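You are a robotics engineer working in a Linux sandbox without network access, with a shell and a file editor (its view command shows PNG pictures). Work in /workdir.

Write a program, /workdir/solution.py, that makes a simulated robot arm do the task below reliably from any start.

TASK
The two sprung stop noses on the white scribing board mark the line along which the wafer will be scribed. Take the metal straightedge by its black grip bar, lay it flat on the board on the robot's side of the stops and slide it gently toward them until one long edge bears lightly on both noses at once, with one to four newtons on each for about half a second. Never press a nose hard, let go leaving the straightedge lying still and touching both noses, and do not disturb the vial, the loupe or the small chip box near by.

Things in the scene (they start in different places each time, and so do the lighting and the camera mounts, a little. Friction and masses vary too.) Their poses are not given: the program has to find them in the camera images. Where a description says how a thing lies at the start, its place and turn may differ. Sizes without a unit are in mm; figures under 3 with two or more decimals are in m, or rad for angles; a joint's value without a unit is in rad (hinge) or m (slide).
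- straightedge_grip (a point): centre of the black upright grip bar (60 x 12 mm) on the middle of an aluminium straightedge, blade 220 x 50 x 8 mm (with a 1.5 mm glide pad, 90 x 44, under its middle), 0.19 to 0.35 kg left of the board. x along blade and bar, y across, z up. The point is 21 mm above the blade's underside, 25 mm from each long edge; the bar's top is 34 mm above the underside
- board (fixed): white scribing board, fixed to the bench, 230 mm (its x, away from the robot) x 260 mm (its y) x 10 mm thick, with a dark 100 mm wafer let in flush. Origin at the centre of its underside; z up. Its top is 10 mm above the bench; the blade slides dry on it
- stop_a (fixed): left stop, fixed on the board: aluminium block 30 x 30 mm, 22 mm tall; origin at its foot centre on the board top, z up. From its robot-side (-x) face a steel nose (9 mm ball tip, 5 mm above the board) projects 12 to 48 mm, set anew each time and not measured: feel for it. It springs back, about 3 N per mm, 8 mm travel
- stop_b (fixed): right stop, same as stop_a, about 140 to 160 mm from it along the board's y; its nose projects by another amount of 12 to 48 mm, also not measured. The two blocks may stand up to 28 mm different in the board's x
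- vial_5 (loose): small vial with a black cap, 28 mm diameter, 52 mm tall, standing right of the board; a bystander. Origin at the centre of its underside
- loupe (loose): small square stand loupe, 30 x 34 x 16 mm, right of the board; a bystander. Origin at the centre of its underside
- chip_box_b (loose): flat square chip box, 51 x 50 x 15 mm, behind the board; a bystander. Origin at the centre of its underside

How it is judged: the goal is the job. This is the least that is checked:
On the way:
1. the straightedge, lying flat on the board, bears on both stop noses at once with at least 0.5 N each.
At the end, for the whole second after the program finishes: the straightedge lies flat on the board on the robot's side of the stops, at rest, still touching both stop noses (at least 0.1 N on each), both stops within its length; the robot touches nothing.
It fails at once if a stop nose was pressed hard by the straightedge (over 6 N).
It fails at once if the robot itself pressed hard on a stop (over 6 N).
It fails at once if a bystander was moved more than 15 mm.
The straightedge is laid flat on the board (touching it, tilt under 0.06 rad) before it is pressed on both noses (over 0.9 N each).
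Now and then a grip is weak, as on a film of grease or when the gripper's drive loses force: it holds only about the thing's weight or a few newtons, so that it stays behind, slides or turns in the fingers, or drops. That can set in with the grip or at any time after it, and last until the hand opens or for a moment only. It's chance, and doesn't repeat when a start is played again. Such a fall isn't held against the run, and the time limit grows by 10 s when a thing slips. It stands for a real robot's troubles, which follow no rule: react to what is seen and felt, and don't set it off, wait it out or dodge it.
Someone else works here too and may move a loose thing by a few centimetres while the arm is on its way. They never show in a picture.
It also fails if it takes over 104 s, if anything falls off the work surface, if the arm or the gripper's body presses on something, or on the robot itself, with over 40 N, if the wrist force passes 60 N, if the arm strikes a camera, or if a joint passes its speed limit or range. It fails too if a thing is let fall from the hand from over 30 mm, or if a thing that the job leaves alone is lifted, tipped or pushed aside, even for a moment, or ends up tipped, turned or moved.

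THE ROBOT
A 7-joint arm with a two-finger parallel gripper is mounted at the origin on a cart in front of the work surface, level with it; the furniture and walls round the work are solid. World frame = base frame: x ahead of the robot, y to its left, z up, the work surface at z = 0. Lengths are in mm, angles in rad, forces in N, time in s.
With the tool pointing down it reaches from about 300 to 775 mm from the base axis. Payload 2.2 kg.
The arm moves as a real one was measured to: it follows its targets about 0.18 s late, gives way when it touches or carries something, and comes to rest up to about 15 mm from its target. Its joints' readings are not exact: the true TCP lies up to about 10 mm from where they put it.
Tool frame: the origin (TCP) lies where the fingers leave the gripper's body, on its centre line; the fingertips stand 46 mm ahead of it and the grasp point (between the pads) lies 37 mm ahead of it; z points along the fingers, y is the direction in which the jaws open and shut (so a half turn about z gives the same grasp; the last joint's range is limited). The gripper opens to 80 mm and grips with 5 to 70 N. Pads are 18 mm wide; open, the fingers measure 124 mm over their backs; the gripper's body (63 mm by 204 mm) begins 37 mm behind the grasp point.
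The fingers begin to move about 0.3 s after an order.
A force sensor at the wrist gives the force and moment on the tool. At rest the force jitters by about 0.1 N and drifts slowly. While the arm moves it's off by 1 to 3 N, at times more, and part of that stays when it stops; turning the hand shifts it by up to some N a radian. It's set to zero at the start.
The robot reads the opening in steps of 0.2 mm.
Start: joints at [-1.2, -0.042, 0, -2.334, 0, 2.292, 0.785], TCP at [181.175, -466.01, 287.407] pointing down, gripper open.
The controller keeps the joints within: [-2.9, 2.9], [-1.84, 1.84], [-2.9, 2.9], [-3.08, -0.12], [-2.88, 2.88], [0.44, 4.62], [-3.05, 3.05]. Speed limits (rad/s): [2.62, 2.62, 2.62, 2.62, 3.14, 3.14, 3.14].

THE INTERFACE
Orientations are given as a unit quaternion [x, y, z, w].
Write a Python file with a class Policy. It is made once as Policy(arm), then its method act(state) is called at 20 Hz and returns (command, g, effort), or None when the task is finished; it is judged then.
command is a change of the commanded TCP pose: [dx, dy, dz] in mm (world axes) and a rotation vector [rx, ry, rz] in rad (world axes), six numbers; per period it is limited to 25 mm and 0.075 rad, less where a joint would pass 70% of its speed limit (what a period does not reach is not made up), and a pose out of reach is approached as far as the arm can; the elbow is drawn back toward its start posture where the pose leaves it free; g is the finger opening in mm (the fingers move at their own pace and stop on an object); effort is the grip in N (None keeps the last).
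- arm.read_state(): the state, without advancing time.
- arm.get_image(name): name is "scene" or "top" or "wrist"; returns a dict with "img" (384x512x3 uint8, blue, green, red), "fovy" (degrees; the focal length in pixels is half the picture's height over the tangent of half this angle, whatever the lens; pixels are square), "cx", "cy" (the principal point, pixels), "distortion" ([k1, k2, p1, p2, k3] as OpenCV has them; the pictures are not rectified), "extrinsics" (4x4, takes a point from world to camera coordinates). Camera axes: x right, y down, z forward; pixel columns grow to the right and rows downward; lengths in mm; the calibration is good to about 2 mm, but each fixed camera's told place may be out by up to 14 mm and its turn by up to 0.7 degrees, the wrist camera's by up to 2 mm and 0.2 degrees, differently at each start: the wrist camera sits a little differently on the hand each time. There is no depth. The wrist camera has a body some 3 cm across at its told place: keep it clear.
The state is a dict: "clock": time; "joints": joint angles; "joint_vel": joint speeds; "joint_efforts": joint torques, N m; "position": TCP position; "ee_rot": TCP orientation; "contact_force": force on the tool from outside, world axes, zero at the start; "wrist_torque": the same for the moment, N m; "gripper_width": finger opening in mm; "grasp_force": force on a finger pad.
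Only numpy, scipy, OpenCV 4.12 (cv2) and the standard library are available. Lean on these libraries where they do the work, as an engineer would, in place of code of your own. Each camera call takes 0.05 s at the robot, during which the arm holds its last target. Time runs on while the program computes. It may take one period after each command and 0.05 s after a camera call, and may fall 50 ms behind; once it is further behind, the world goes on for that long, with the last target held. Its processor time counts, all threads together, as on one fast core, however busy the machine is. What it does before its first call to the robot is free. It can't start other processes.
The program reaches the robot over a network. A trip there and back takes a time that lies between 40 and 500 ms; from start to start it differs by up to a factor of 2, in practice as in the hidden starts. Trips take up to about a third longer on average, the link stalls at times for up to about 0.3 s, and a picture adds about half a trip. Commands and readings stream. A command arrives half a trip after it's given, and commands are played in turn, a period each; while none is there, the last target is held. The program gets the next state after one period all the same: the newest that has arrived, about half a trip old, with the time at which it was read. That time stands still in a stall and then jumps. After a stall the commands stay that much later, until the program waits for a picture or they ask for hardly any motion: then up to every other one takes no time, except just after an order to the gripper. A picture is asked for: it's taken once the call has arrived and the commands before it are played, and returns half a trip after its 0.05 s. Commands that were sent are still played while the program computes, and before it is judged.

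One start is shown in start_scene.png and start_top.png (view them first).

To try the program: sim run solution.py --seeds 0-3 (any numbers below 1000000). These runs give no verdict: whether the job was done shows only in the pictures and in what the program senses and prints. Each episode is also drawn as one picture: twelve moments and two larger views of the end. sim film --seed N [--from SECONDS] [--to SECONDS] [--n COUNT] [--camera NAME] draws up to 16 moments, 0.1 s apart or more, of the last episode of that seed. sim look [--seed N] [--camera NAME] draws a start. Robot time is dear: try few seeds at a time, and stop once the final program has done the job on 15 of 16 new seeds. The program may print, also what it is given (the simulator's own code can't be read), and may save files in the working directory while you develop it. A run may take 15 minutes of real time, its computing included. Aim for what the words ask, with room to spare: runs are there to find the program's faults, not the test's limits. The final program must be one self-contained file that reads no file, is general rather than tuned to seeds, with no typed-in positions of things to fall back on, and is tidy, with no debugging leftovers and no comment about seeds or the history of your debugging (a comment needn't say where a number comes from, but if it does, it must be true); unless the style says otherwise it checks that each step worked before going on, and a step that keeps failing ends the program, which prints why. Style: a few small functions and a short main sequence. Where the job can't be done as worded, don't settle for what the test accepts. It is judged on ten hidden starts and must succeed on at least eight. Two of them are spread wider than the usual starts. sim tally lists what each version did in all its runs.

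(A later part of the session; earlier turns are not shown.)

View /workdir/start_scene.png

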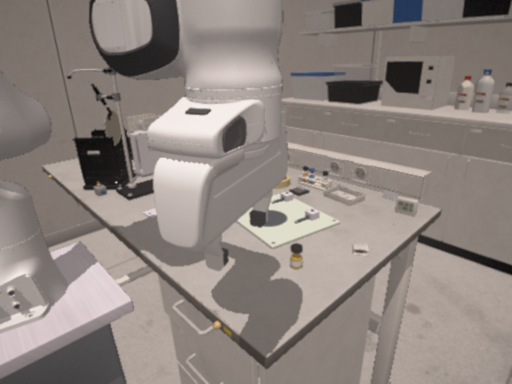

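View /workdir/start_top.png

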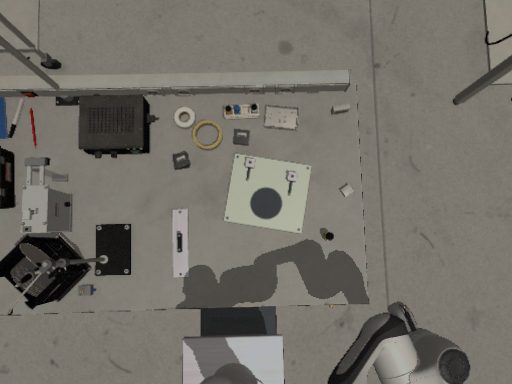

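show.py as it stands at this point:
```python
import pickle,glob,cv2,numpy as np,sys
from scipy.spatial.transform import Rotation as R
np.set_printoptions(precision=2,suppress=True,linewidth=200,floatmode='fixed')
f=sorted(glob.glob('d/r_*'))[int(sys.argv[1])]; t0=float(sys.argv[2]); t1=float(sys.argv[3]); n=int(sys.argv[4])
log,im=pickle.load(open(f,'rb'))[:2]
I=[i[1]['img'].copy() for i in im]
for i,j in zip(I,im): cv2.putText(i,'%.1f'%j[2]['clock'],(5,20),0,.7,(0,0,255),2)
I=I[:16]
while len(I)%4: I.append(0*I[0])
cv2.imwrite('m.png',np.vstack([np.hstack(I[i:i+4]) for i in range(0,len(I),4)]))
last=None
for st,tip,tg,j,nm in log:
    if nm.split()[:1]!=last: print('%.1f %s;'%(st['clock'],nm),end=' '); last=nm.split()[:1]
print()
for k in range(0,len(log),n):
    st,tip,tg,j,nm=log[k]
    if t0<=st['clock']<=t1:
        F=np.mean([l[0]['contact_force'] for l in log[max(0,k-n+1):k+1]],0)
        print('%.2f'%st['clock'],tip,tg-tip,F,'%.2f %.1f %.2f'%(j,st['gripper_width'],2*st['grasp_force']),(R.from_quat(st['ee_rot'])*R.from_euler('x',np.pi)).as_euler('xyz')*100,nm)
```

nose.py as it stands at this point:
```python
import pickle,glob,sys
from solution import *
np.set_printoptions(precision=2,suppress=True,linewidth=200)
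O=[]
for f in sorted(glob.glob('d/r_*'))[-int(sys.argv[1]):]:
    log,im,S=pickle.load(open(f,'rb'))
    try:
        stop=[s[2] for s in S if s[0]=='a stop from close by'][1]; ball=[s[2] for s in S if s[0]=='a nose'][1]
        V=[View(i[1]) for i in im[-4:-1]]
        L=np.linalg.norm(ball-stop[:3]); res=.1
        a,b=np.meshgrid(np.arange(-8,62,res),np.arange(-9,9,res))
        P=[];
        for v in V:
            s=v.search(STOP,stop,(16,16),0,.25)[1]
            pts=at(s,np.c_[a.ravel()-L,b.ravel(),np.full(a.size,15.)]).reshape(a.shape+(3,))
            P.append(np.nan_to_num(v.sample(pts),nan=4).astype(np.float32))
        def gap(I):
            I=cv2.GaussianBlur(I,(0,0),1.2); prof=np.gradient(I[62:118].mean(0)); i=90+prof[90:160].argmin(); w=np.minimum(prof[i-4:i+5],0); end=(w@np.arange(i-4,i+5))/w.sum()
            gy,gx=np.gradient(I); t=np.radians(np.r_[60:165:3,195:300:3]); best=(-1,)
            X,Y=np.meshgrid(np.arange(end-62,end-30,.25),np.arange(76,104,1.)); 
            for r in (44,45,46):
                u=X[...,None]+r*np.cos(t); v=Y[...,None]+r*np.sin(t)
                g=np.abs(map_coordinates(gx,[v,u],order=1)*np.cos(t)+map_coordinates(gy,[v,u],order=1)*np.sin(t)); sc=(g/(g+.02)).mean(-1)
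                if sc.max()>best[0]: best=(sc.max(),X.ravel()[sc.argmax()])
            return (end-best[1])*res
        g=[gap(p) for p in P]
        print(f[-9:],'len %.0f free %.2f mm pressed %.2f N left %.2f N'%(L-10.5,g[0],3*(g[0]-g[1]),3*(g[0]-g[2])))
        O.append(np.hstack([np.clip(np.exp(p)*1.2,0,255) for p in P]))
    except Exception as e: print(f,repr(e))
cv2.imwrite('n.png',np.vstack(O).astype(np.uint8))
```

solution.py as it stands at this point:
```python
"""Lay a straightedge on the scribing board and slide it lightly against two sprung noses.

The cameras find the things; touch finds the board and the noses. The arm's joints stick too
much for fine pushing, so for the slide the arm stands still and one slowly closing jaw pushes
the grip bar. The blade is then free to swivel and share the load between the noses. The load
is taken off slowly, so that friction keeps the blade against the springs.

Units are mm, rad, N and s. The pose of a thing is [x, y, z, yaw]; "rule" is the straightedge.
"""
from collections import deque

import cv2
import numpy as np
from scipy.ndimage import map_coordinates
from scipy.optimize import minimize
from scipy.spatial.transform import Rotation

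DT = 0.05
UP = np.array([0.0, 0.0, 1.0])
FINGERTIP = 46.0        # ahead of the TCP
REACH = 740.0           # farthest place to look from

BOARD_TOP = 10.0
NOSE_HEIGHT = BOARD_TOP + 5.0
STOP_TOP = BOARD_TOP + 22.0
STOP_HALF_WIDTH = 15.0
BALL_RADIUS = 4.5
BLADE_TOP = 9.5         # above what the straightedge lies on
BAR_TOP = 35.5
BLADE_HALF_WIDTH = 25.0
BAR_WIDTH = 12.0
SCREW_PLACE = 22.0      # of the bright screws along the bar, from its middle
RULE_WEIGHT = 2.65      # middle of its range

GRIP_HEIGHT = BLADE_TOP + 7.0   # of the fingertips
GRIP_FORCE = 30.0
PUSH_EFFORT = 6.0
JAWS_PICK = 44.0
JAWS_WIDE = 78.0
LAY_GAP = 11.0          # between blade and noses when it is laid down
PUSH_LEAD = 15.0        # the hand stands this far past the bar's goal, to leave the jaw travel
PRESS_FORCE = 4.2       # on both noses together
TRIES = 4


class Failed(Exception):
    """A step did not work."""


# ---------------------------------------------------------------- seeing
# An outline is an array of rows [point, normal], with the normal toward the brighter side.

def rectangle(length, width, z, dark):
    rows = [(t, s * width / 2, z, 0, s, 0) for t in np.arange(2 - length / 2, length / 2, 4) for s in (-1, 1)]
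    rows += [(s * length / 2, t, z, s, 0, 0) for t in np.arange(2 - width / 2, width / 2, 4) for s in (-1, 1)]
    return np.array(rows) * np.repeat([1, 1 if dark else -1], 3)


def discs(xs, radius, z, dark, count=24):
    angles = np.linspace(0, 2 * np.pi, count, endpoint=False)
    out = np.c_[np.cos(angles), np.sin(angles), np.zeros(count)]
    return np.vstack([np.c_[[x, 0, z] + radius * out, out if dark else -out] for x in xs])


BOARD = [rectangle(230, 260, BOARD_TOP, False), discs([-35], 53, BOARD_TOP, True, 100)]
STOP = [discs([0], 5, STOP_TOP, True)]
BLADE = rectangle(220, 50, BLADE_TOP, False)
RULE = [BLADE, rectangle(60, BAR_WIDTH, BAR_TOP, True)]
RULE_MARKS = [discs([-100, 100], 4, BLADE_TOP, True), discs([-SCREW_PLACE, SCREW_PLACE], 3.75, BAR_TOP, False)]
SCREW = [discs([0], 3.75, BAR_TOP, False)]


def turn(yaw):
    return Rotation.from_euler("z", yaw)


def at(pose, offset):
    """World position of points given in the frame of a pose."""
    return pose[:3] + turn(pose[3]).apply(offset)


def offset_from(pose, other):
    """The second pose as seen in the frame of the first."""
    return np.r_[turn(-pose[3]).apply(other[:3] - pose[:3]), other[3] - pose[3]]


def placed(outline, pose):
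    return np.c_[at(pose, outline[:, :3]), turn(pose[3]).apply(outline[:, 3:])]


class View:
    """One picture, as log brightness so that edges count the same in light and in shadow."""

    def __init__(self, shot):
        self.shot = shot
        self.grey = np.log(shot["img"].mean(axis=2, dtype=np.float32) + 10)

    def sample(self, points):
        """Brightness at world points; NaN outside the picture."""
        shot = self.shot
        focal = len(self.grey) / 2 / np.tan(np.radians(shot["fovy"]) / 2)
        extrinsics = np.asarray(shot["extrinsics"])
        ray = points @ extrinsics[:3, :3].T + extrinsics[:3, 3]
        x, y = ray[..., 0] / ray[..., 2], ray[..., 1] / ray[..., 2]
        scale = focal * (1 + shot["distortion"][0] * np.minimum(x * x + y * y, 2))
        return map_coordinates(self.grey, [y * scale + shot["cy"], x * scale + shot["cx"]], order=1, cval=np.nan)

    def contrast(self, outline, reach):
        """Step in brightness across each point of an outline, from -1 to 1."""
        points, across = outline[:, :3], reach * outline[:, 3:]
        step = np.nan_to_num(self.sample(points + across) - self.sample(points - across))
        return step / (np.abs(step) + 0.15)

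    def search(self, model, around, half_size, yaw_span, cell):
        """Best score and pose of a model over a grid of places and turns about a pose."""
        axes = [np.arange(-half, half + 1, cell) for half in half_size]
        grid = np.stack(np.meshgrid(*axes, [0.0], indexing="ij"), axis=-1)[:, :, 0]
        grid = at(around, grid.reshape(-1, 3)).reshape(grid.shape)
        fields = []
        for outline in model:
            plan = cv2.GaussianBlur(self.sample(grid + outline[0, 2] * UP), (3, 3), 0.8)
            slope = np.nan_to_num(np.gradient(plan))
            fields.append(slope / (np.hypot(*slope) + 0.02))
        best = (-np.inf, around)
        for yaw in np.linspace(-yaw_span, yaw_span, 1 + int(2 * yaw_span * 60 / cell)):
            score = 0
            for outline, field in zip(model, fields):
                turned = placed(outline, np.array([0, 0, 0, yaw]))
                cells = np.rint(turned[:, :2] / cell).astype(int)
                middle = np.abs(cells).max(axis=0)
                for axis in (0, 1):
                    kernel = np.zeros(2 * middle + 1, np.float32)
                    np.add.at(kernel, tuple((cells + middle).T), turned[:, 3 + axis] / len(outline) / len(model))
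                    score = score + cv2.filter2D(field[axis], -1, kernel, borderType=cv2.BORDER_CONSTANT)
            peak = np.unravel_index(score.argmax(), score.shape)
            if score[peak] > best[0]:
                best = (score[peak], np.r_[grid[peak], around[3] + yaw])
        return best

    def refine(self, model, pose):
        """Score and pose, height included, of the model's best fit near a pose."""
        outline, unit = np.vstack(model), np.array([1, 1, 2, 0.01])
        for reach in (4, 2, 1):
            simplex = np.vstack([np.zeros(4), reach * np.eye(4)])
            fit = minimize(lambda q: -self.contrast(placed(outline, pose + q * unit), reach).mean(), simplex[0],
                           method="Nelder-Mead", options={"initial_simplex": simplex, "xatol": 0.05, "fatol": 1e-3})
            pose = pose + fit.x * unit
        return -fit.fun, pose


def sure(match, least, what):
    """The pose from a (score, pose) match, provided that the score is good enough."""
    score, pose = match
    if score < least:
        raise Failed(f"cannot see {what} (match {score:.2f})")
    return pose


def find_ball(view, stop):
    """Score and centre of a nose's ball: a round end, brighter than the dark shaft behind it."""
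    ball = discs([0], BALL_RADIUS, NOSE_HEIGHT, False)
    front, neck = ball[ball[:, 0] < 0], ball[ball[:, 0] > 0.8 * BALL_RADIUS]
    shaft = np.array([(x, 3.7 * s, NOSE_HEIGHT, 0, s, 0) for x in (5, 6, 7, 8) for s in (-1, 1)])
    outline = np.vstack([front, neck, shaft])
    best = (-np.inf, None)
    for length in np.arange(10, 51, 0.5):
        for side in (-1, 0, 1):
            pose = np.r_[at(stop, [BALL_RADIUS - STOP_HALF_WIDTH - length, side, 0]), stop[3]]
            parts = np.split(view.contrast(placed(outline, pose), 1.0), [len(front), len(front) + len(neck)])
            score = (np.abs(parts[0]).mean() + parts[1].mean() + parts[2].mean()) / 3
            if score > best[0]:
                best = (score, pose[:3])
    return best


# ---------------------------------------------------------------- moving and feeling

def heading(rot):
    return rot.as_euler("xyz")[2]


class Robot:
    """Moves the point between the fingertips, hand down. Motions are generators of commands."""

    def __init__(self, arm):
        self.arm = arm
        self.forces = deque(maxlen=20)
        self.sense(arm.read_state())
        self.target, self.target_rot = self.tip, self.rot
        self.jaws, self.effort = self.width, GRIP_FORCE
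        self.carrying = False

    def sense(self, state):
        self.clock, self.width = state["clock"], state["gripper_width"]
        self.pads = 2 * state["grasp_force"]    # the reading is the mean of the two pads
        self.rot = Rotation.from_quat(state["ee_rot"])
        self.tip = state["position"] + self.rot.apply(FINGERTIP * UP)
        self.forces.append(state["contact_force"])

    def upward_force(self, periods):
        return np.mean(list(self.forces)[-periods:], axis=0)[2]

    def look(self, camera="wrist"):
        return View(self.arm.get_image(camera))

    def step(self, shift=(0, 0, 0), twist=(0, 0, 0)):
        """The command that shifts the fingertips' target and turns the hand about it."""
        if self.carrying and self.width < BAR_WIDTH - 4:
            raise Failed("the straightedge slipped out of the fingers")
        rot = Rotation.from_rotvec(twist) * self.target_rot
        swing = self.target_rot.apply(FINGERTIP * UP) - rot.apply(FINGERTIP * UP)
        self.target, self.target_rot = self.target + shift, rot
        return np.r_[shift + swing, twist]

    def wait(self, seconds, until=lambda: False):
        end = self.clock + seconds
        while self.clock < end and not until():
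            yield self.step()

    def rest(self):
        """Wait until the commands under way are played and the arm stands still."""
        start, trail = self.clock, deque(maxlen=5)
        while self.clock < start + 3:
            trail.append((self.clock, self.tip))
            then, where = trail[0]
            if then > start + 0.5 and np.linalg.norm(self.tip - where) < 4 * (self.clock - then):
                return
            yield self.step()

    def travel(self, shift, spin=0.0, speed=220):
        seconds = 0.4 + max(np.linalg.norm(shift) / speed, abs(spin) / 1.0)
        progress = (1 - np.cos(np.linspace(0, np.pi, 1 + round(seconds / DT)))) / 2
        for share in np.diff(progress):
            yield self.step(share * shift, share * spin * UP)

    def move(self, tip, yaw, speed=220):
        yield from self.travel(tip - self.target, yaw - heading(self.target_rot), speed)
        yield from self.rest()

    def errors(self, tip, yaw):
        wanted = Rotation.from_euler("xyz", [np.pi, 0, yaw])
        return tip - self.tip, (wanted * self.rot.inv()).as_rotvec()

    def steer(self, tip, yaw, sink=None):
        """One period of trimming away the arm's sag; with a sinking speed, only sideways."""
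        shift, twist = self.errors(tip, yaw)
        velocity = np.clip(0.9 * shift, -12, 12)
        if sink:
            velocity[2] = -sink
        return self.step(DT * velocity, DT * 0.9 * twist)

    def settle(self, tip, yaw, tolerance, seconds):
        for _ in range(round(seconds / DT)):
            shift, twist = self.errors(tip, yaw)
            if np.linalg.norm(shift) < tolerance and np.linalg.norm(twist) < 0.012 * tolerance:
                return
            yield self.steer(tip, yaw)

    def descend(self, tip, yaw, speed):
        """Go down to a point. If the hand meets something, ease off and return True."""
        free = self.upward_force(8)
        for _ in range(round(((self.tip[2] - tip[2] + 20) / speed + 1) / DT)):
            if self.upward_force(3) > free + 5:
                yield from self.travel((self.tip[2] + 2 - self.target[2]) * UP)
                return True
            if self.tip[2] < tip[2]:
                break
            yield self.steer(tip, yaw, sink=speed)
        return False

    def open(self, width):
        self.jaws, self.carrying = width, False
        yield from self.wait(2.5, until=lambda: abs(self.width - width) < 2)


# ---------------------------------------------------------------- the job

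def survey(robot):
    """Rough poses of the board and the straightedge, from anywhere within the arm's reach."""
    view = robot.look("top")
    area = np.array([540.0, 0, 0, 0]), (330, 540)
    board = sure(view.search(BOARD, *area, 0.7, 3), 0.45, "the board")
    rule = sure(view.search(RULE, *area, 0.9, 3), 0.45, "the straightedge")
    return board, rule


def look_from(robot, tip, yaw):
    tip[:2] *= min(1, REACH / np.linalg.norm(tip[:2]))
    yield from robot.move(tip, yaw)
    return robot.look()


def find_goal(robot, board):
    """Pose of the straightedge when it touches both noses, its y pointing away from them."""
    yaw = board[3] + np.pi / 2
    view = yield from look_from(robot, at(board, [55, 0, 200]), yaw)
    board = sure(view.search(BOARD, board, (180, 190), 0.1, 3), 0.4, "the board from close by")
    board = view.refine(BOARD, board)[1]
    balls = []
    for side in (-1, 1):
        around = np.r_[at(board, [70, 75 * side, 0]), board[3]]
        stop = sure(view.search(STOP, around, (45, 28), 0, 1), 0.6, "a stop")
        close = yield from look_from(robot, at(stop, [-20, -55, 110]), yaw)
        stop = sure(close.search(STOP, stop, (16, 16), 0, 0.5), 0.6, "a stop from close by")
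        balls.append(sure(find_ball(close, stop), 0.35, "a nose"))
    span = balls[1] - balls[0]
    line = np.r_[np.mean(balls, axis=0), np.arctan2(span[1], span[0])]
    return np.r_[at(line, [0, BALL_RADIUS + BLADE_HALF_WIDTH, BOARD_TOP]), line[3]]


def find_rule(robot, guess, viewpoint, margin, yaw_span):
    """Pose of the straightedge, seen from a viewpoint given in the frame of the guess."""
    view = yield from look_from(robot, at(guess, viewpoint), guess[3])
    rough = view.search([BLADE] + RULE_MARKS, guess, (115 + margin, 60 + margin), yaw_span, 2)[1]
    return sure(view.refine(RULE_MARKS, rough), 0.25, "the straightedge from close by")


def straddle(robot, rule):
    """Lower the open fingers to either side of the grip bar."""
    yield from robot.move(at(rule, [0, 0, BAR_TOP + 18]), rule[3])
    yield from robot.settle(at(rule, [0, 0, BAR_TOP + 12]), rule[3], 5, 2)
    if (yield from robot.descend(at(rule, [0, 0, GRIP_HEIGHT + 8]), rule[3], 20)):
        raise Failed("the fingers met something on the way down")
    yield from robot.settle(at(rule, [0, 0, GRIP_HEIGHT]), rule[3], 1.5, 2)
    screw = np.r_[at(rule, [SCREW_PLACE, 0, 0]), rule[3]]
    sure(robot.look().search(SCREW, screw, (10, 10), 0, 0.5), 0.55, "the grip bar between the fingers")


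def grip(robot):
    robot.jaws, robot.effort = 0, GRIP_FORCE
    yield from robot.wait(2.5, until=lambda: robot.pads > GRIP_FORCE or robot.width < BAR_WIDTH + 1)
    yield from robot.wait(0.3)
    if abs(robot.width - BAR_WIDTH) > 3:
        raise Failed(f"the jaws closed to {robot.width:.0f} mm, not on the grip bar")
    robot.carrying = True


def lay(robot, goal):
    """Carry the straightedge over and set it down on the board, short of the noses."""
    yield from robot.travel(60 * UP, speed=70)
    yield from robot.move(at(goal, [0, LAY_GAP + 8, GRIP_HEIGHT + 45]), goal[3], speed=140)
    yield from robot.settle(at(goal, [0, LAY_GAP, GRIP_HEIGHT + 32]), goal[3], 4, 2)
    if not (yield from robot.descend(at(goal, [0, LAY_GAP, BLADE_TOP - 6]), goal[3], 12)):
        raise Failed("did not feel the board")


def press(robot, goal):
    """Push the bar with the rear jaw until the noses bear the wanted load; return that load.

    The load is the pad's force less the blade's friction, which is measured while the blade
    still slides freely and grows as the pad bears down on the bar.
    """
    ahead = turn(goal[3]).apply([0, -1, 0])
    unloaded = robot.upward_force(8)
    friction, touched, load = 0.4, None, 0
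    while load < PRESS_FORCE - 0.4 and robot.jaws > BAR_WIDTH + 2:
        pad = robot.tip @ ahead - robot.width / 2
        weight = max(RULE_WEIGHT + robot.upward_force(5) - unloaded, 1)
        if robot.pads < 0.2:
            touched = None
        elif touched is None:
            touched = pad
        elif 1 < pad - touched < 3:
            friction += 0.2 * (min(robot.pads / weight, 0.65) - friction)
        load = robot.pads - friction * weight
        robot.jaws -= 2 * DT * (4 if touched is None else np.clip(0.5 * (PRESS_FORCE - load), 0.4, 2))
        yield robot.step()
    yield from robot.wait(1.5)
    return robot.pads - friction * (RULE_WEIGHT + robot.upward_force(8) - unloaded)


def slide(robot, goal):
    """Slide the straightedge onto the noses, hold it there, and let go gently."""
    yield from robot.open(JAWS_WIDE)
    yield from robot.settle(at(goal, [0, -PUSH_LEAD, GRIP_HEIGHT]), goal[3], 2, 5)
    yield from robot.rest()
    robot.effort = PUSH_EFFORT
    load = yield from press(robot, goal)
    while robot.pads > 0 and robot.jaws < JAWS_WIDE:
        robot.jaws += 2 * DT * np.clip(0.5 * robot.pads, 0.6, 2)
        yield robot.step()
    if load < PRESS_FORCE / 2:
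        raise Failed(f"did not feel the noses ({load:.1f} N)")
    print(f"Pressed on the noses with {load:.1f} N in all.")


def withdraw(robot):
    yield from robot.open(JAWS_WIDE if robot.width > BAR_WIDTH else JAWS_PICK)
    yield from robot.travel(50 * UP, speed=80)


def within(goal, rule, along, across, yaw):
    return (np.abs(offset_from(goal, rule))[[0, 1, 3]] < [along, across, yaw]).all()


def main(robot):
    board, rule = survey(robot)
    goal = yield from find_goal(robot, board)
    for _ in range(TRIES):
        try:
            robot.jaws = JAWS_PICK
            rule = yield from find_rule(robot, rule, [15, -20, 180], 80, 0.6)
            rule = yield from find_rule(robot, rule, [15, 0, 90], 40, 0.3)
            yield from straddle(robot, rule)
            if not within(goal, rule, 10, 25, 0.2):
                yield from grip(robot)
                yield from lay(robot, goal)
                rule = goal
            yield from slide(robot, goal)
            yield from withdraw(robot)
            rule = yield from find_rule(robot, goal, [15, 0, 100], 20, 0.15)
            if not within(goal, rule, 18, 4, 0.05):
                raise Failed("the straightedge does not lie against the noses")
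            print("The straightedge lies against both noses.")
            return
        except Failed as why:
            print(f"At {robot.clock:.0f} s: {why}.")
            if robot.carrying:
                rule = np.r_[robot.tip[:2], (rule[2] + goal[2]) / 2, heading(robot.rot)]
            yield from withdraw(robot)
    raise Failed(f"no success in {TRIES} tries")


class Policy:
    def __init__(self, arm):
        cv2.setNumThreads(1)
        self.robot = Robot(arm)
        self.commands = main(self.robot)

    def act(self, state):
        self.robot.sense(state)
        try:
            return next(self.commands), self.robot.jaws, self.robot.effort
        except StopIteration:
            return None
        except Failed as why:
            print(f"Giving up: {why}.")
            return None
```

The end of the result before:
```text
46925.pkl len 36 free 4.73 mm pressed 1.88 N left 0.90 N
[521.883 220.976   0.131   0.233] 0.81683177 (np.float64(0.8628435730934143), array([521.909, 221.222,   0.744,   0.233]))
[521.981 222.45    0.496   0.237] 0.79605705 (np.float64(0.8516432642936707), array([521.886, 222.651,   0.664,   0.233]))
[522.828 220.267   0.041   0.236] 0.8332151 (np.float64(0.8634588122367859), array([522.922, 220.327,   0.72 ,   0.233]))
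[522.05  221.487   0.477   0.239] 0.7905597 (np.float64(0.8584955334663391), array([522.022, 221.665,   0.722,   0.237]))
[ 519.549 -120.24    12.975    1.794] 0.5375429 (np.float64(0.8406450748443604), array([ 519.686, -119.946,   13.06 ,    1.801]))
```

```bash
cd /workdir; cat > t2.py <<'E'
import pickle,glob
from solution import *
np.set_printoptions(precision=3,suppress=True,linewidth=200)
log,im,S=pickle.load(open(sorted(glob.glob('d/r_*'))[-1],'rb'))
for s in S[:9]: print(s)
st=[s[2] for s in S if s[0]=='a stop from close by']
for k in (1,3,-4,-2,-1):
    v=View(im[k][1]); print(k,[v.search(STOP,s,(16,16),0,.5) for s in st])
E
python3 t2.py
```

```text
('the board', 0.85, array([ 498., -120.,    0.,    0.]))
('the straightedge', 0.77, array([528. , 195. ,   0. ,   0.2]))
('the board from close by', 0.75, array([ 507.  , -115.  ,    0.  ,    0.05]))
('a stop', 0.92, array([ 597.173, -187.395,   -0.366,    0.021]))
('a stop from close by', 0.84, array([ 592.11 , -184.501,   -0.366,    0.021]))
('a nose', 0.73, array([ 559.618, -185.189,   -0.366]))
('a stop', 0.9, array([577.047, -39.788,  -0.366,   0.021]))
('a stop from close by', 0.86, array([576.547, -39.798,  -0.366,   0.021]))
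('a nose', 0.73, array([530.057, -40.781,  -0.366]))
1 [(np.float32(0.89733166), array([ 597.173, -187.395,   -0.366,    0.021])), (np.float32(0.8295201), array([576.568, -40.798,  -0.366,   0.021]))]
3 [(np.float32(0.90234137), array([ 597.704, -188.884,   -0.366,    0.021])), (np.float32(0.8560529), array([576.547, -39.798,  -0.366,   0.021]))]
-4 [(np.float32(0.0), array([ 576.452, -200.836,   -0.366,    0.021])), (np.float32(0.920866), array([577.494, -37.278,  -0.366,   0.021]))]
-2 [(np.float32(0.0), array([ 576.452, -200.836,   -0.366,    0.021])), (np.float32(0.9176414), array([577.494, -37.278,  -0.366,   0.021]))]
-1 [(np.float32(0.35563755), array([ 595.694, -188.427,   -0.366,    0.021])), (np.float32(0.89755595), array([577.505, -37.777,  -0.366,   0.021]))]
```

```bash
cd /workdir; python3 - <<'E'
s=open('solution.py').read()
def rep(a,b):
    global s
    assert s.count(a)==1,a
    s=s.replace(a,b)
def block(a,b,new):
    global s
    i=s.index(a); j=s.index(b,i); s=s[:i]+new+s[j:]
block('def find_ball','# ---------------------------------------------------------------- moving','''def find_stop(view, guess, margin):
    return sure(view.search(STOP, guess, margin, 0, 0.5), 0.6, "a stop")


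def find_ball(view, stop):
    """Place of a nose's ball in its stop's frame: a round end, brighter than the sleeve behind it."""
    ball = discs([0], BALL_RADIUS, NOSE_HEIGHT, False)
    front, neck = ball[ball[:, 0] < 0], ball[ball[:, 0] > 0.8 * BALL_RADIUS]
    sleeve = np.array([(x, 3.7 * s, NOSE_HEIGHT, 0, s, 0) for x in (5, 6, 7, 8) for s in (-1, 1)])
    outline = np.vstack([front, neck, sleeve])
    best = (-np.inf, None)
    for x in BALL_RADIUS - STOP_HALF_WIDTH - np.arange(10, 51, 0.5):
        for y in (-1, 0, 1):
            contrast = view.contrast(placed(outline, moved(stop, [x, y, 0])), 1.0)
            parts = np.split(contrast, [len(front), len(front) + len(neck)])
            score = (np.abs(parts[0]).mean() + parts[1].mean() + parts[2].mean()) / 3
            if score > best[0]:
                best = (score, [x, 0, 0])
    return sure(best, 0.35, "a nose")


def find_rule(view, guess, margin, yaw_span):
    rough = view.search([BLADE] + RULE_MARKS, guess, (115 + margin, 60 + margin), yaw_span, 2)[1]
    return sure(view.refine(RULE_MARKS, rough), 0.4, "the straightedge from close by")


def goal_at(stops, balls):
    """Pose of the straightedge when it touches both noses, its y pointing away from them."""
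    right, left = (at(stop, ball) for stop, ball in zip(stops, balls))
    line = np.r_[(right + left) / 2, np.arctan2(left[1] - right[1], left[0] - right[0])]
    return moved(line, [0, BALL_RADIUS + BLADE_HALF_WIDTH, BOARD_TOP])


''')
rep('def offset_from','''def moved(pose, offset):
    return np.r_[at(pose, offset), pose[3]]


def offset_from''')
rep('"""The pose from a (score, pose) match, provided that the score is good enough."""\n    score, pose = match','"""What a (score, found) match found, provided that the score is good enough."""\n    score, found = match')
rep('''(match {score:.2f})")
    return pose''','''(match {score:.2f})")
    return found''')
block('def find_goal','def straddle','''def measure_stops(robot, board):
    """The stops' poses, from one picture so that they agree, and their balls, from close-ups."""
    yaw = board[3] + np.pi / 2
    view = yield from look_from(robot, at(board, [55, 0, 200]), yaw)
    board = sure(view.search(BOARD, board, (180, 190), 0.15, 3), 0.4, "the board from close by")
    board = view.refine(BOARD, board)[1]
    stops = [find_stop(view, moved(board, [70, y, 0]), (45, 28)) for y in (-75, 75)]
    balls = []
    for stop in stops:
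        view = yield from look_from(robot, at(stop, [-20, -55, 110]), yaw)
        balls.append(find_ball(view, find_stop(view, stop, (20, 20))))
    return stops, balls


def locate_rule(robot, guess):
    """Look from high up and again from lower down, since it may have been moved meanwhile."""
    robot.jaws = JAWS_PICK
    view = yield from look_from(robot, at(guess, [15, -20, 180]), guess[3])
    rule = find_rule(view, guess, 80, 0.6)
    view = yield from look_from(robot, at(rule, [15, 0, 90]), rule[3])
    return find_rule(view, rule, 45, 0.4)


''')
rep('''    screw = np.r_[at(rule, [SCREW_PLACE, 0, 0]), rule[3]]
''','''    screw = moved(rule, [SCREW_PLACE, 0, 0])
''')
block('def slide','def withdraw','''def ease_off(robot):
    while robot.pads > 0 and robot.jaws < JAWS_WIDE:
        robot.jaws += 2 * DT * np.clip(0.6 * robot.pads, 0.7, 2)
        yield robot.step()


def slide(robot, goal):
    """Slide the straightedge onto the noses, hold it there, and let go gently."""
    for lead in PUSH_LEADS:
        yield from robot.open(JAWS_WIDE)
        yield from robot.settle(at(goal, [0, -lead, GRIP_HEIGHT]), goal[3], 2, 5)
        yield from robot.rest()
        load = yield from press(robot, goal)
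        yield from ease_off(robot)
        print(f"Pressed on the two noses with {load:.1f} N in all.")
        if load > 0.75 * PRESS_FORCE:
            return
    raise Failed("did not feel the noses")


''')
rep('''    ahead = turn(goal[3]).apply([0, -1, 0])
''','''    robot.effort = PUSH_EFFORT
    ahead = turn(goal[3]).apply([0, -1, 0])
''')
rep('PUSH_LEAD = 15.0        # the hand stands this far past the bar\'s goal, to leave the jaw travel','PUSH_LEADS = 16.0, 24.0  # the hand stands this far past the goal, further if the jaw runs out')
block('def main','class Policy','''def inspect(robot, goal, stops, balls):
    """Check, within one picture, that the blade's edge lies at both noses."""
    view = yield from look_from(robot, at(goal, [0, -25, 190]), goal[3])
    rule = find_rule(view, goal, 20, 0.15)
    seen = goal_at([find_stop(view, stop, (16, 16)) for stop in stops], balls)
    if not within(seen, rule, 20, 3, 0.04):
        raise Failed("the straightedge does not lie against both noses")


def main(robot):
    board, rule = survey(robot)
    stops, balls = yield from measure_stops(robot, board)
    goal = goal_at(stops, balls)
    for _ in range(TRIES):
        try:
            rule = yield from locate_rule(robot, rule)
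            yield from straddle(robot, rule)
            if not within(goal, rule, 10, 25, 0.2):
                yield from grip(robot)
                yield from lay(robot, goal)
                rule = goal
            yield from slide(robot, goal)
            yield from withdraw(robot)
            yield from inspect(robot, goal, stops, balls)
            print("The straightedge lies against both noses.")
            return
        except Failed as why:
            print(f"At {robot.clock:.0f} s: {why}.")
            if robot.carrying:
                rule = np.r_[robot.tip[:2], (rule[2] + goal[2]) / 2, heading(robot.rot)]
            yield from withdraw(robot)
    raise Failed(f"no success in {TRIES} tries")


''')
open('solution.py','w').write(s)
s=open('nose.py').read()
rep("stop=[s[2] for s in S if s[0]=='a stop from close by'][1]; ball=[s[2] for s in S if s[0]=='a nose'][1]","stop=[s[2] for s in S if s[0]=='a stop'][1]; ball=at(stop,[s[2] for s in S if s[0]=='a nose'][1])")
open('nose.py','w').write(s)
E
cat solution.py wrap.txt > dev.py; sim run dev.py --seeds 2-5; python3 nose.py 4
```

```text
seed 2: ran (60.81 s, 1.4 s of it while the program computed)
  peaks (forces smoothed over 0.04 s; joint_speed as a share of its limit): {'wrist_N': 9.27, 'joint_speed': 0.49}; upsets: ['straightedge was moved 19 mm at 10.6 s']
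  printed:
    offset [220.691  63.753  -8.972  -1.268]
    Pressed on the two noses with 3.8 N in all.
    offset [-3.221 -0.846  3.397 -0.002]
    The straightedge lies against both noses.
    scores [0.89, 0.76, 0.88, 0.9, 0.86, 0.91, 0.78, 0.88, 0.8, 0.88, 0.87, 0.97, 0.89, 0.92, 0.88] mu 0.43 jaws min 34.1 pad max 7.4
seed 3: ran (62.03 s, 1.41 s of it while the program computed)
  peaks (forces smoothed over 0.04 s; joint_speed as a share of its limit): {'wrist_N': 10.88, 'joint_speed': 0.49}; upsets: ['straightedge was moved 25 mm at 10.0 s']
  printed:
    offset [337.441  49.16   -6.828  -1.268]
    Pressed on the two noses with 3.8 N in all.
    offset [-3.451 -0.731  5.692 -0.003]
    The straightedge lies against both noses.
    scores [0.88, 0.77, 0.77, 0.91, 0.88, 0.91, 0.77, 0.91, 0.72, 0.87, 0.86, 0.96, 0.87, 0.91, 0.89] mu 0.54 jaws min 27.9 pad max 8.8
seed 4: ran (59.28 s, 1.43 s of it while the program computed)
  peaks (forces smoothed over 0.04 s; joint_speed as a share of its limit): {'wrist_N': 10.2, 'joint_speed': 0.48}
  printed:
    offset [211.975  87.862  -9.208  -1.472]
    Pressed on the two noses with 4.8 N in all.
    offset [-2.681 -0.831  3.312 -0.007]
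    The straightedge lies against both noses.
    scores [0.72, 0.74, 0.79, 0.92, 0.89, 0.9, 0.82, 0.9, 0.82, 0.85, 0.84, 0.95, 0.87, 0.91, 0.89] mu 0.52 jaws min 30.6 pad max 10.0
seed 5: ran (62.18 s, 1.44 s of it while the program computed)
  peaks (forces smoothed over 0.04 s; joint_speed as a share of its limit): {'wrist_N': 11.37, 'joint_speed': 0.48}
  printed:
    offset [231.435  21.365  -9.256  -1.316]
    Pressed on the two noses with 4.3 N in all.
    offset [-3.384 -0.548  3.201 -0.004]
    The straightedge lies against both noses.
    scores [0.74, 0.74, 0.81, 0.93, 0.9, 0.89, 0.83, 0.9, 0.84, 0.88, 0.87, 0.96, 0.89, 0.93, 0.89] mu 0.55 jaws min 30.7 pad max 9.6
seed 2 drawn, picture: /workdir/pics/film_12_2.png
seed 3 drawn, picture: /workdir/pics/film_12_3.png
seed 4 drawn, picture: /workdir/pics/film_12_4.png
seed 5 drawn, picture: /workdir/pics/film_12_5.png
4 run
93103.pkl len 46 free 4.58 mm pressed 0.75 N left 0.75 N
95609.pkl len 33 free 4.48 mm pressed 0.98 N left 0.45 N
97853.pkl len 27 free 4.62 mm pressed 1.50 N left 1.05 N
03671.pkl len 36 free 4.55 mm pressed 1.35 N left 0.60 N
```

View /workdir/n.png

```bash
cd /workdir; python3 show.py -4 36 58 8 | tail -n +2;  python3 show.py -3 42 54 8 | tail -n +2
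```

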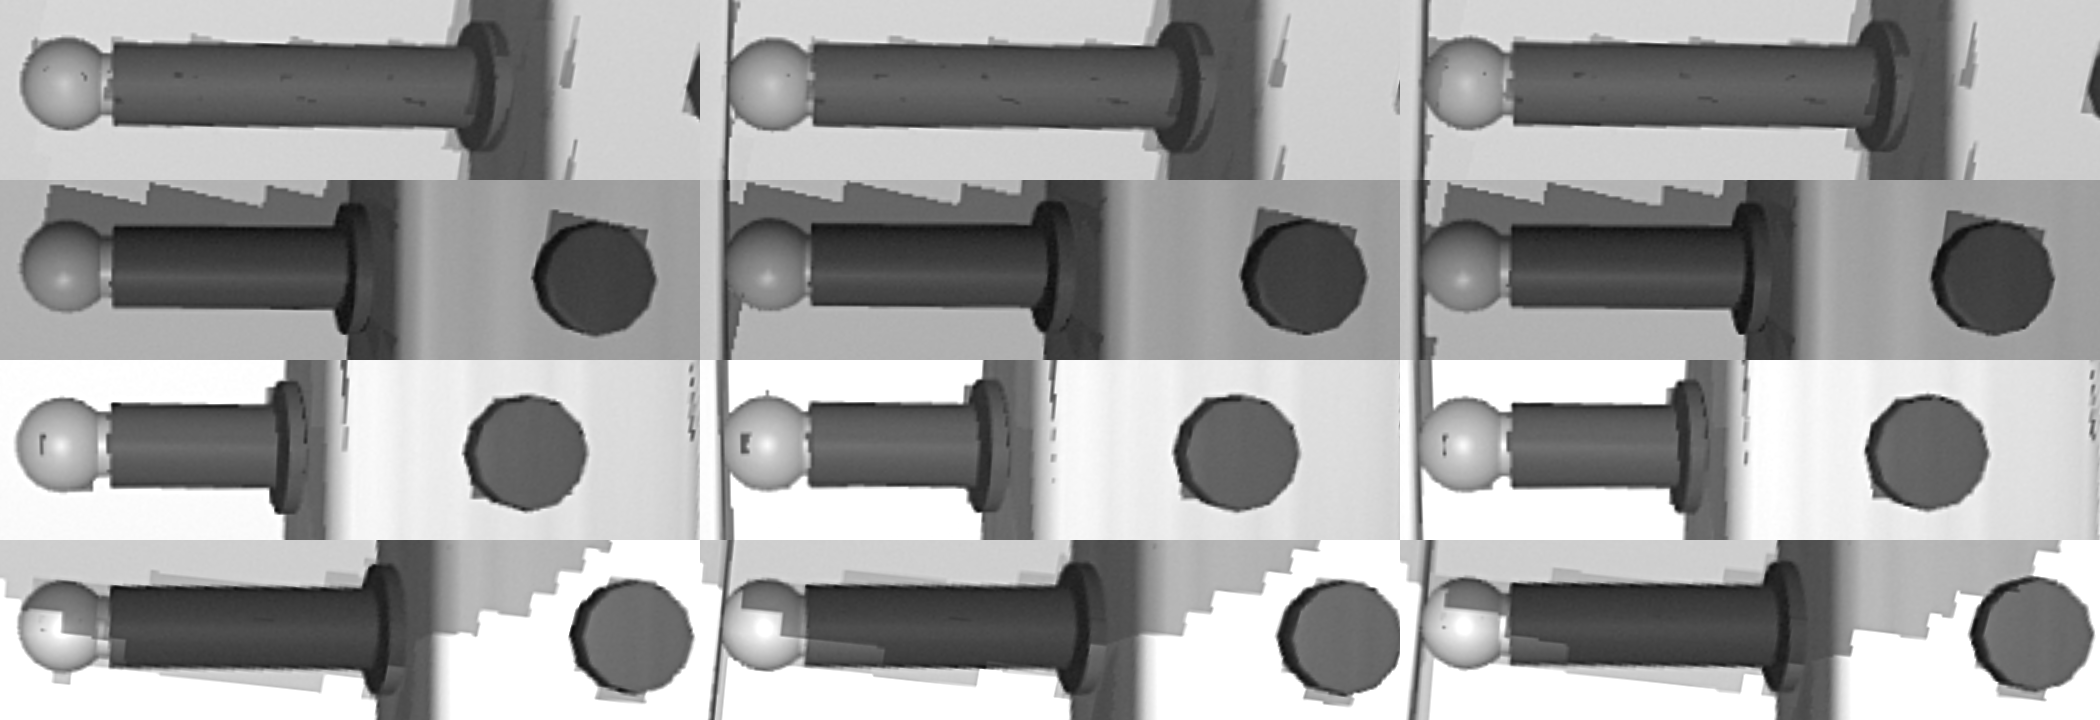

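```text
36.18 [607.58 -79.83  23.78] [ 5.92 -0.61  0.35] [1.60 0.58 0.03] 68.00 71.7 0.00 [ -0.33   0.01 140.08] slide/slide/press/press mu0.40 L-1.05
36.58 [607.61 -79.83  23.80] [ 5.89 -0.61  0.33] [1.64 0.64 0.01] 64.80 68.5 0.00 [ -0.34   0.01 140.09] slide/slide/press/press mu0.40 L-1.06
36.98 [607.57 -79.84  23.75] [ 5.93 -0.60  0.38] [ 1.66  0.55 -0.05] 61.60 65.3 0.00 [ -0.33   0.01 140.08] slide/slide/press/press mu0.40 L-1.02
37.27 [607.52 -79.79  23.72] [ 5.98 -0.65  0.41] [1.20 0.71 0.17] 59.00 63.0 0.76 [ -0.31   0.01 140.09] slide/slide/press/press mu0.40 L-0.41
37.78 [606.13 -79.53  23.18] [ 7.37 -0.91  0.95] [-0.10  0.95  1.23] 57.52 60.0 2.00 [  0.35   0.03 140.08] slide/slide/press/press mu0.40 L0.45
38.18 [606.06 -79.53  23.16] [ 7.44 -0.91  0.97] [-0.35  0.91  1.38] 56.01 58.6 2.04 [  0.38   0.03 140.06] slide/slide/press/press mu0.40 L0.43
38.58 [606.01 -79.52  23.14] [ 7.49 -0.92  1.00] [-0.44  0.87  1.48] 54.45 57.0 2.13 [  0.40   0.03 140.07] slide/slide/press/press mu0.49 L0.14
38.98 [605.99 -79.49  23.13] [ 7.51 -0.96  1.01] [-0.39  0.89  1.48] 52.85 55.4 2.10 [  0.41   0.03 140.09] slide/slide/press/press mu0.52 L0.01
39.38 [605.96 -79.48  23.11] [ 7.54 -0.96  1.02] [-0.52  0.90  1.53] 51.25 54.0 2.15 [  0.42   0.02 140.09] slide/slide/press/press mu0.52 L-0.02
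39.78 [605.97 -79.41  23.11] [ 7.53 -1.04  1.02] [-0.43  0.97  1.53] 49.65 52.4 2.14 [  0.43   0.02 140.10] slide/slide/press/press mu0.52 L-0.02
40.18 [605.95 -79.43  23.11] [ 7.55 -1.01  1.02] [-0.48  1.03  1.56] 48.05 50.8 2.12 [  0.43   0.02 140.09] slide/slide/press/press mu0.52 L-0.05
40.58 [605.94 -79.40  23.09] [ 7.56 -1.04  1.05] [-0.46  0.96  1.60] 46.45 49.2 2.15 [  0.44   0.02 140.10] slide/slide/press/press mu0.52 L-0.03
40.98 [605.94 -79.35  23.10] [ 7.56 -1.10  1.04] [-0.43  0.94  1.59] 44.85 47.6 2.21 [  0.44   0.02 140.10] slide/slide/press/press mu0.52 L-0.01
41.38 [605.97 -79.38  23.12] [ 7.53 -1.06  1.01] [-0.45  0.99  1.56] 43.25 46.0 2.13 [  0.43   0.02 140.09] slide/slide/press/press mu0.52 L-0.04
41.78 [605.95 -79.36  23.10] [ 7.55 -1.08  1.03] [-0.49  0.98  1.62] 41.65 44.4 2.11 [  0.43   0.02 140.09] slide/slide/press/press mu0.52 L-0.08
42.18 [605.94 -79.33  23.09] [ 7.56 -1.11  1.04] [-0.48  0.96  1.61] 40.05 42.8 2.18 [  0.44   0.01 140.09] slide/slide/press/press mu0.52 L-0.02
42.58 [605.94 -79.30  23.09] [ 7.56 -1.14  1.04] [-0.43  0.93  1.58] 38.45 41.2 2.20 [  0.44   0.01 140.09] slide/slide/press/press mu0.52 L-0.00
42.98 [605.83 -79.30  23.07] [ 7.67 -1.14  1.07] [-0.63  0.92  1.81] 36.89 39.6 3.14 [  0.49   0.02 140.10] slide/slide/press/press mu0.52 L0.79
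43.38 [605.21 -79.18  22.82] [ 8.29 -1.26  1.31] [-1.58  1.06  2.50] 35.56 38.0 4.19 [  0.78   0.03 140.10] slide/slide/press/press mu0.52 L1.46
43.78 [604.55 -79.04  22.54] [ 8.95 -1.40  1.59] [-2.36  1.28  3.20] 34.40 36.4 4.69 [  1.08   0.04 140.11] slide/slide/press/press mu0.52 L1.59
44.18 [604.03 -78.93  22.33] [ 9.47 -1.51  1.80] [-3.09  1.38  3.72] 33.46 35.3 5.52 [  1.32   0.05 140.12] slide/slide/press/press mu0.52 L2.17
44.58 [603.59 -78.84  22.16] [ 9.91 -1.60  1.97] [-3.85  1.53  4.16] 32.68 34.1 6.13 [  1.53   0.06 140.12] slide/slide/press/press mu0.52 L2.48
44.98 [603.18 -78.75  21.99] [10.32 -1.69  2.14] [-4.42  1.59  4.80] 32.03 33.2 6.75 [  1.72   0.06 140.12] slide/slide/press/press mu0.52 L2.86
45.38 [602.89 -78.68  21.88] [10.61 -1.76  2.25] [-4.88  1.66  5.05] 31.47 32.5 7.04 [  1.85   0.07 140.13] slide/slide/press/press mu0.52 L3.01
45.78 [602.63 -78.63  21.80] [10.87 -1.81  2.33] [-5.28  1.62  5.60] 30.98 31.8 7.39 [  1.97   0.07 140.13] slide/slide/press/press mu0.52 L3.06
46.18 [602.38 -78.59  21.78] [11.12 -1.86  2.35] [-5.82  1.76  6.04] 30.58 31.4 8.50 [  2.10   0.08 140.13] slide/slide/press/press mu0.52 L3.98
46.58 [602.27 -78.58  21.87] [11.23 -1.86  2.27] [-6.05  1.77  6.08] 30.58 30.9 9.27 [  2.15   0.08 140.13] slide/slide/press/press mu0.52 L3.98/wait
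46.98 [602.19 -78.58  21.88] [11.31 -1.87  2.25] [-6.18  1.78  6.10] 30.58 30.7 9.41 [  2.19   0.09 140.13] slide/slide/press/press mu0.52 L3.98/wait
47.38 [602.20 -78.59  21.90] [11.30 -1.85  2.24] [-6.20  1.82  6.17] 30.58 30.7 9.36 [  2.19   0.09 140.13] slide/slide/press/press mu0.52 L3.98/wait
47.97 [602.21 -78.56  21.90] [11.29 -1.89  2.23] [-6.28  1.79  6.21] 30.98 30.7 9.37 [  2.19   0.08 140.14] slide/slide/ease_off
48.37 [602.21 -78.60  21.90] [11.29 -1.84  2.24] [-5.90  1.67  5.79] 32.58 30.9 6.65 [  2.19   0.09 140.13] slide/slide/ease_off
48.77 [602.43 -78.67  22.04] [11.07 -1.77  2.09] [-0.14  1.00 -0.28] 33.54 32.3 1.33 [  2.14   0.09 140.12] slide/slide/ease_off
49.17 [602.91 -78.83  22.37] [10.59 -1.61  1.77] [ 0.68  0.94 -1.00] 34.12 33.4 1.12 [  2.05   0.09 140.11] slide/slide/ease_off
49.57 [603.19 -78.90  22.56] [10.31 -1.54  1.58] [ 0.77  0.83 -0.82] 34.68 34.1 1.01 [  1.99   0.10 140.11] slide/slide/ease_off
49.97 [603.47 -78.98  22.75] [10.03 -1.46  1.38] [ 0.93  0.85 -0.74] 35.24 34.6 0.93 [  1.94   0.10 140.10] slide/slide/ease_off
50.37 [603.73 -79.06  22.95] [ 9.77 -1.39  1.19] [ 0.94  0.76 -0.71] 35.80 35.3 0.82 [  1.88   0.10 140.10] slide/slide/ease_off
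50.77 [603.97 -79.09  23.11] [ 9.53 -1.35  1.02] [ 1.11  0.78 -0.67] 36.36 35.7 0.65 [  1.84   0.10 140.10] slide/slide/ease_off
51.17 [604.24 -79.15  23.31] [ 9.26 -1.29  0.83] [ 1.24  0.82 -0.62] 36.92 36.2 0.57 [  1.78   0.10 140.10] slide/slide/ease_off
51.57 [604.49 -79.22  23.46] [ 9.01 -1.22  0.67] [ 1.36  0.77 -0.61] 37.48 36.9 0.48 [  1.73   0.10 140.09] slide/slide/ease_off
51.97 [604.76 -79.29  23.67] [ 8.74 -1.15  0.46] [ 1.48  0.69 -0.39] 38.04 37.3 0.27 [  1.68   0.10 140.10] slide/slide/ease_off
52.37 [605.01 -79.34  23.83] [ 8.49 -1.10  0.31] [ 1.60  0.59 -0.37] 38.60 38.0 0.26 [  1.63   0.10 140.09] slide/slide/ease_off
52.77 [605.28 -79.39  24.02] [ 8.22 -1.05  0.11] [ 1.56  0.58 -0.29] 39.16 38.5 0.15 [  1.57   0.10 140.10] slide/slide/ease_off
53.17 [605.52 -79.46  24.19] [ 7.98 -0.99 -0.05] [ 1.73  0.57 -0.11] 39.72 39.2 0.03 [  1.53   0.10 140.09] slide/slide/ease_off
53.57 [605.69 -79.50  24.31] [ 7.81 -0.94 -0.18] [ 1.81  0.50 -0.00] 40.00 39.6 0.00 [  1.49   0.10 140.09] slide/wait
54.16 [605.67 -79.50  24.29] [ 7.83 -0.94 -0.16] [ 1.78  0.51 -0.08] 78.00 40.1 0.00 [  1.50   0.10 140.10] withdraw/open/wait
54.56 [605.69 -79.47  24.32] [ 7.81 -0.98 -0.18] [ 1.83  0.56 -0.07] 78.00 42.8 0.00 [  1.49   0.10 140.10] withdraw/open/wait
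54.96 [605.70 -79.52  24.32] [ 7.80 -0.92  0.12] [ 1.82  0.54 -0.05] 78.00 77.2 0.00 [  1.49   0.10 140.09] withdraw/travel
55.36 [606.54 -79.63  24.91] [ 6.96 -0.81 20.32] [ 1.72  0.53 -0.07] 78.00 78.1 0.00 [  1.32   0.09 140.09] withdraw/travel
55.76 [613.25 -80.68  41.08] [ 0.25  0.24 30.33] [ 1.49  0.79 -0.36] 78.00 78.1 0.00 [ -0.17   0.10 140.09] withdraw/travel
56.16 [616.62 -81.30  67.12] [-2.47  0.71 26.92] [1.62 0.64 0.31] 78.00 78.1 0.00 [ -0.40   0.21 140.09] inspect/look_from/move/travel
56.56 [617.22 -81.81  94.34] [-0.61  0.62 75.23] [ 1.75  0.58 -1.07] 78.00 78.1 0.00 [  0.08   0.35 139.99] inspect/look_from/move/travel
56.96 [617.57 -82.52 175.74] [-0.05  1.12 21.78] [ 1.66  0.10 -0.13] 78.00 78.1 0.00 [ -0.21   0.46 139.62] inspect/look_from/move/rest
57.36 [616.47 -82.38 193.64] [1.05 0.97 3.88] [1.49 0.28 0.43] 78.00 78.1 0.00 [ -0.35   0.47 139.54] inspect/look_from/move/rest
42.33 [ 552.09 -101.46   24.11] [ 7.06 -1.44  0.28] [-2.35  1.02  1.17] 44.60 46.9 1.57 [  0.36   0.03 137.72] slide/slide/press/press mu0.43 L-0.08
42.73 [ 552.10 -101.45   24.12] [ 7.05 -1.44  0.27] [-2.24  0.93  1.30] 43.00 45.3 1.57 [  0.35   0.03 137.72] slide/slide/press/press mu0.43 L-0.10
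43.13 [ 552.08 -101.46   24.11] [ 7.06 -1.44  0.27] [-2.38  0.88  1.29] 41.40 43.7 1.78 [  0.36   0.03 137.73] slide/slide/press/press mu0.43 L0.08
43.53 [ 551.54 -101.42   23.89] [ 7.61 -1.48  0.50] [-2.93  1.01  1.72] 39.95 42.1 2.70 [  0.60   0.04 137.74] slide/slide/press/press mu0.43 L0.82
43.93 [ 550.89 -101.26   23.63] [ 8.25 -1.64  0.76] [-3.78  1.22  2.52] 38.76 40.5 3.56 [  0.90   0.04 137.76] slide/slide/press/press mu0.43 L1.32
44.33 [ 550.40 -101.17   23.45] [ 8.75 -1.73  0.93] [-4.55  1.30  3.09] 37.79 39.4 4.50 [  1.14   0.05 137.76] slide/slide/press/press mu0.43 L2.03
44.73 [ 549.93 -101.09   23.27] [ 9.21 -1.81  1.12] [-5.29  1.51  3.65] 37.00 38.2 5.29 [  1.35   0.06 137.76] slide/slide/press/press mu0.43 L2.55
45.13 [ 549.58 -100.98   23.12] [ 9.56 -1.92  1.26] [-5.83  1.46  3.96] 36.32 37.3 5.49 [  1.52   0.06 137.77] slide/slide/press/press mu0.43 L2.63
45.53 [ 549.25 -100.91   22.98] [ 9.89 -1.99  1.41] [-6.32  1.60  4.35] 35.75 36.6 5.89 [  1.67   0.06 137.77] slide/slide/press/press mu0.43 L2.87
45.93 [ 549.01 -100.86   22.89] [10.13 -2.03  1.50] [-6.65  1.64  4.61] 35.30 36.0 6.33 [  1.78   0.06 137.78] slide/slide/press/press mu0.43 L3.21
46.33 [ 548.79 -100.83   22.82] [10.35 -2.07  1.57] [-6.98  1.72  4.85] 34.92 35.5 6.66 [  1.88   0.06 137.78] slide/slide/press/press mu0.43 L3.46
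46.73 [ 548.63 -100.79   22.76] [10.51 -2.11  1.63] [-7.16  1.74  5.04] 34.59 35.0 6.65 [  1.96   0.07 137.78] slide/slide/press/press mu0.43 L3.36
47.13 [ 548.48 -100.73   22.70] [10.67 -2.17  1.69] [-7.33  1.83  5.16] 34.27 34.8 7.06 [  2.03   0.07 137.78] slide/slide/press/press mu0.43 L3.73
47.53 [ 548.34 -100.73   22.64] [10.80 -2.17  1.75] [-7.41  1.83  5.24] 34.11 34.6 6.91 [  2.09   0.07 137.78] slide/slide/press/press mu0.43 L3.83/wait
47.93 [ 548.23 -100.71   22.60] [10.92 -2.19  1.79] [-7.66  1.90  5.34] 34.11 34.1 7.09 [  2.14   0.07 137.78] slide/slide/press/press mu0.43 L3.83/wait
48.33 [ 548.23 -100.70   22.60] [10.91 -2.20  1.79] [-7.61  1.85  5.28] 34.11 34.1 7.17 [  2.14   0.07 137.79] slide/slide/press/press mu0.43 L3.83/wait
48.73 [ 548.22 -100.70   22.59] [10.92 -2.20  1.80] [-7.64  1.89  5.32] 34.11 34.1 7.17 [  2.14   0.07 137.78] slide/slide/press/press mu0.43 L3.83/wait
49.45 [ 548.23 -100.70   22.60] [10.91 -2.20  1.79] [-7.63  1.89  5.30] 35.31 34.1 7.17 [  2.14   0.07 137.78] slide/slide/ease_off
49.85 [ 548.30 -100.70   22.65] [10.84 -2.19  1.74] [-5.72  1.60  3.48] 36.77 34.8 2.09 [  2.13   0.07 137.78] slide/slide/ease_off
50.25 [ 548.89 -100.86   23.01] [10.25 -2.04  1.38] [-1.89  0.81 -0.67] 37.45 36.4 1.19 [  2.02   0.07 137.78] slide/slide/ease_off
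50.65 [ 549.14 -100.95   23.16] [10.00 -1.95  1.23] [-1.67  0.86 -0.76] 38.01 37.3 1.07 [  1.96   0.07 137.76] slide/slide/ease_off
51.05 [ 549.38 -100.98   23.30] [ 9.76 -1.92  1.08] [-1.54  0.96 -0.65] 38.57 37.8 0.99 [  1.92   0.07 137.77] slide/slide/ease_off
51.45 [ 549.62 -101.04   23.45] [ 9.52 -1.86  0.94] [-1.53  0.89 -0.57] 39.13 38.5 0.89 [  1.88   0.07 137.77] slide/slide/ease_off
51.85 [ 549.91 -101.09   23.63] [ 9.24 -1.81  0.76] [-1.45  0.85 -0.49] 39.69 38.9 0.78 [  1.82   0.07 137.77] slide/slide/ease_off
52.25 [ 550.18 -101.17   23.81] [ 8.96 -1.73  0.58] [-1.28  0.92 -0.38] 40.25 39.6 0.66 [  1.77   0.07 137.76] slide/slide/ease_off
52.65 [ 550.44 -101.24   23.96] [ 8.70 -1.66  0.43] [-1.26  0.86 -0.35] 40.81 40.1 0.55 [  1.72   0.07 137.76] slide/slide/ease_off
53.05 [ 550.70 -101.31   24.13] [ 8.44 -1.58  0.26] [-1.10  0.71 -0.29] 41.37 40.5 0.47 [  1.66   0.08 137.76] slide/slide/ease_off
53.45 [ 550.96 -101.35   24.28] [ 8.18 -1.55  0.11] [-1.04  0.72 -0.25] 41.93 41.2 0.32 [  1.62   0.08 137.76] slide/slide/ease_off
53.85 [ 551.21 -101.41   24.45] [ 7.93 -1.49 -0.06] [-0.89  0.80 -0.27] 42.49 41.7 0.22 [  1.57   0.07 137.75] slide/slide/ease_off
```

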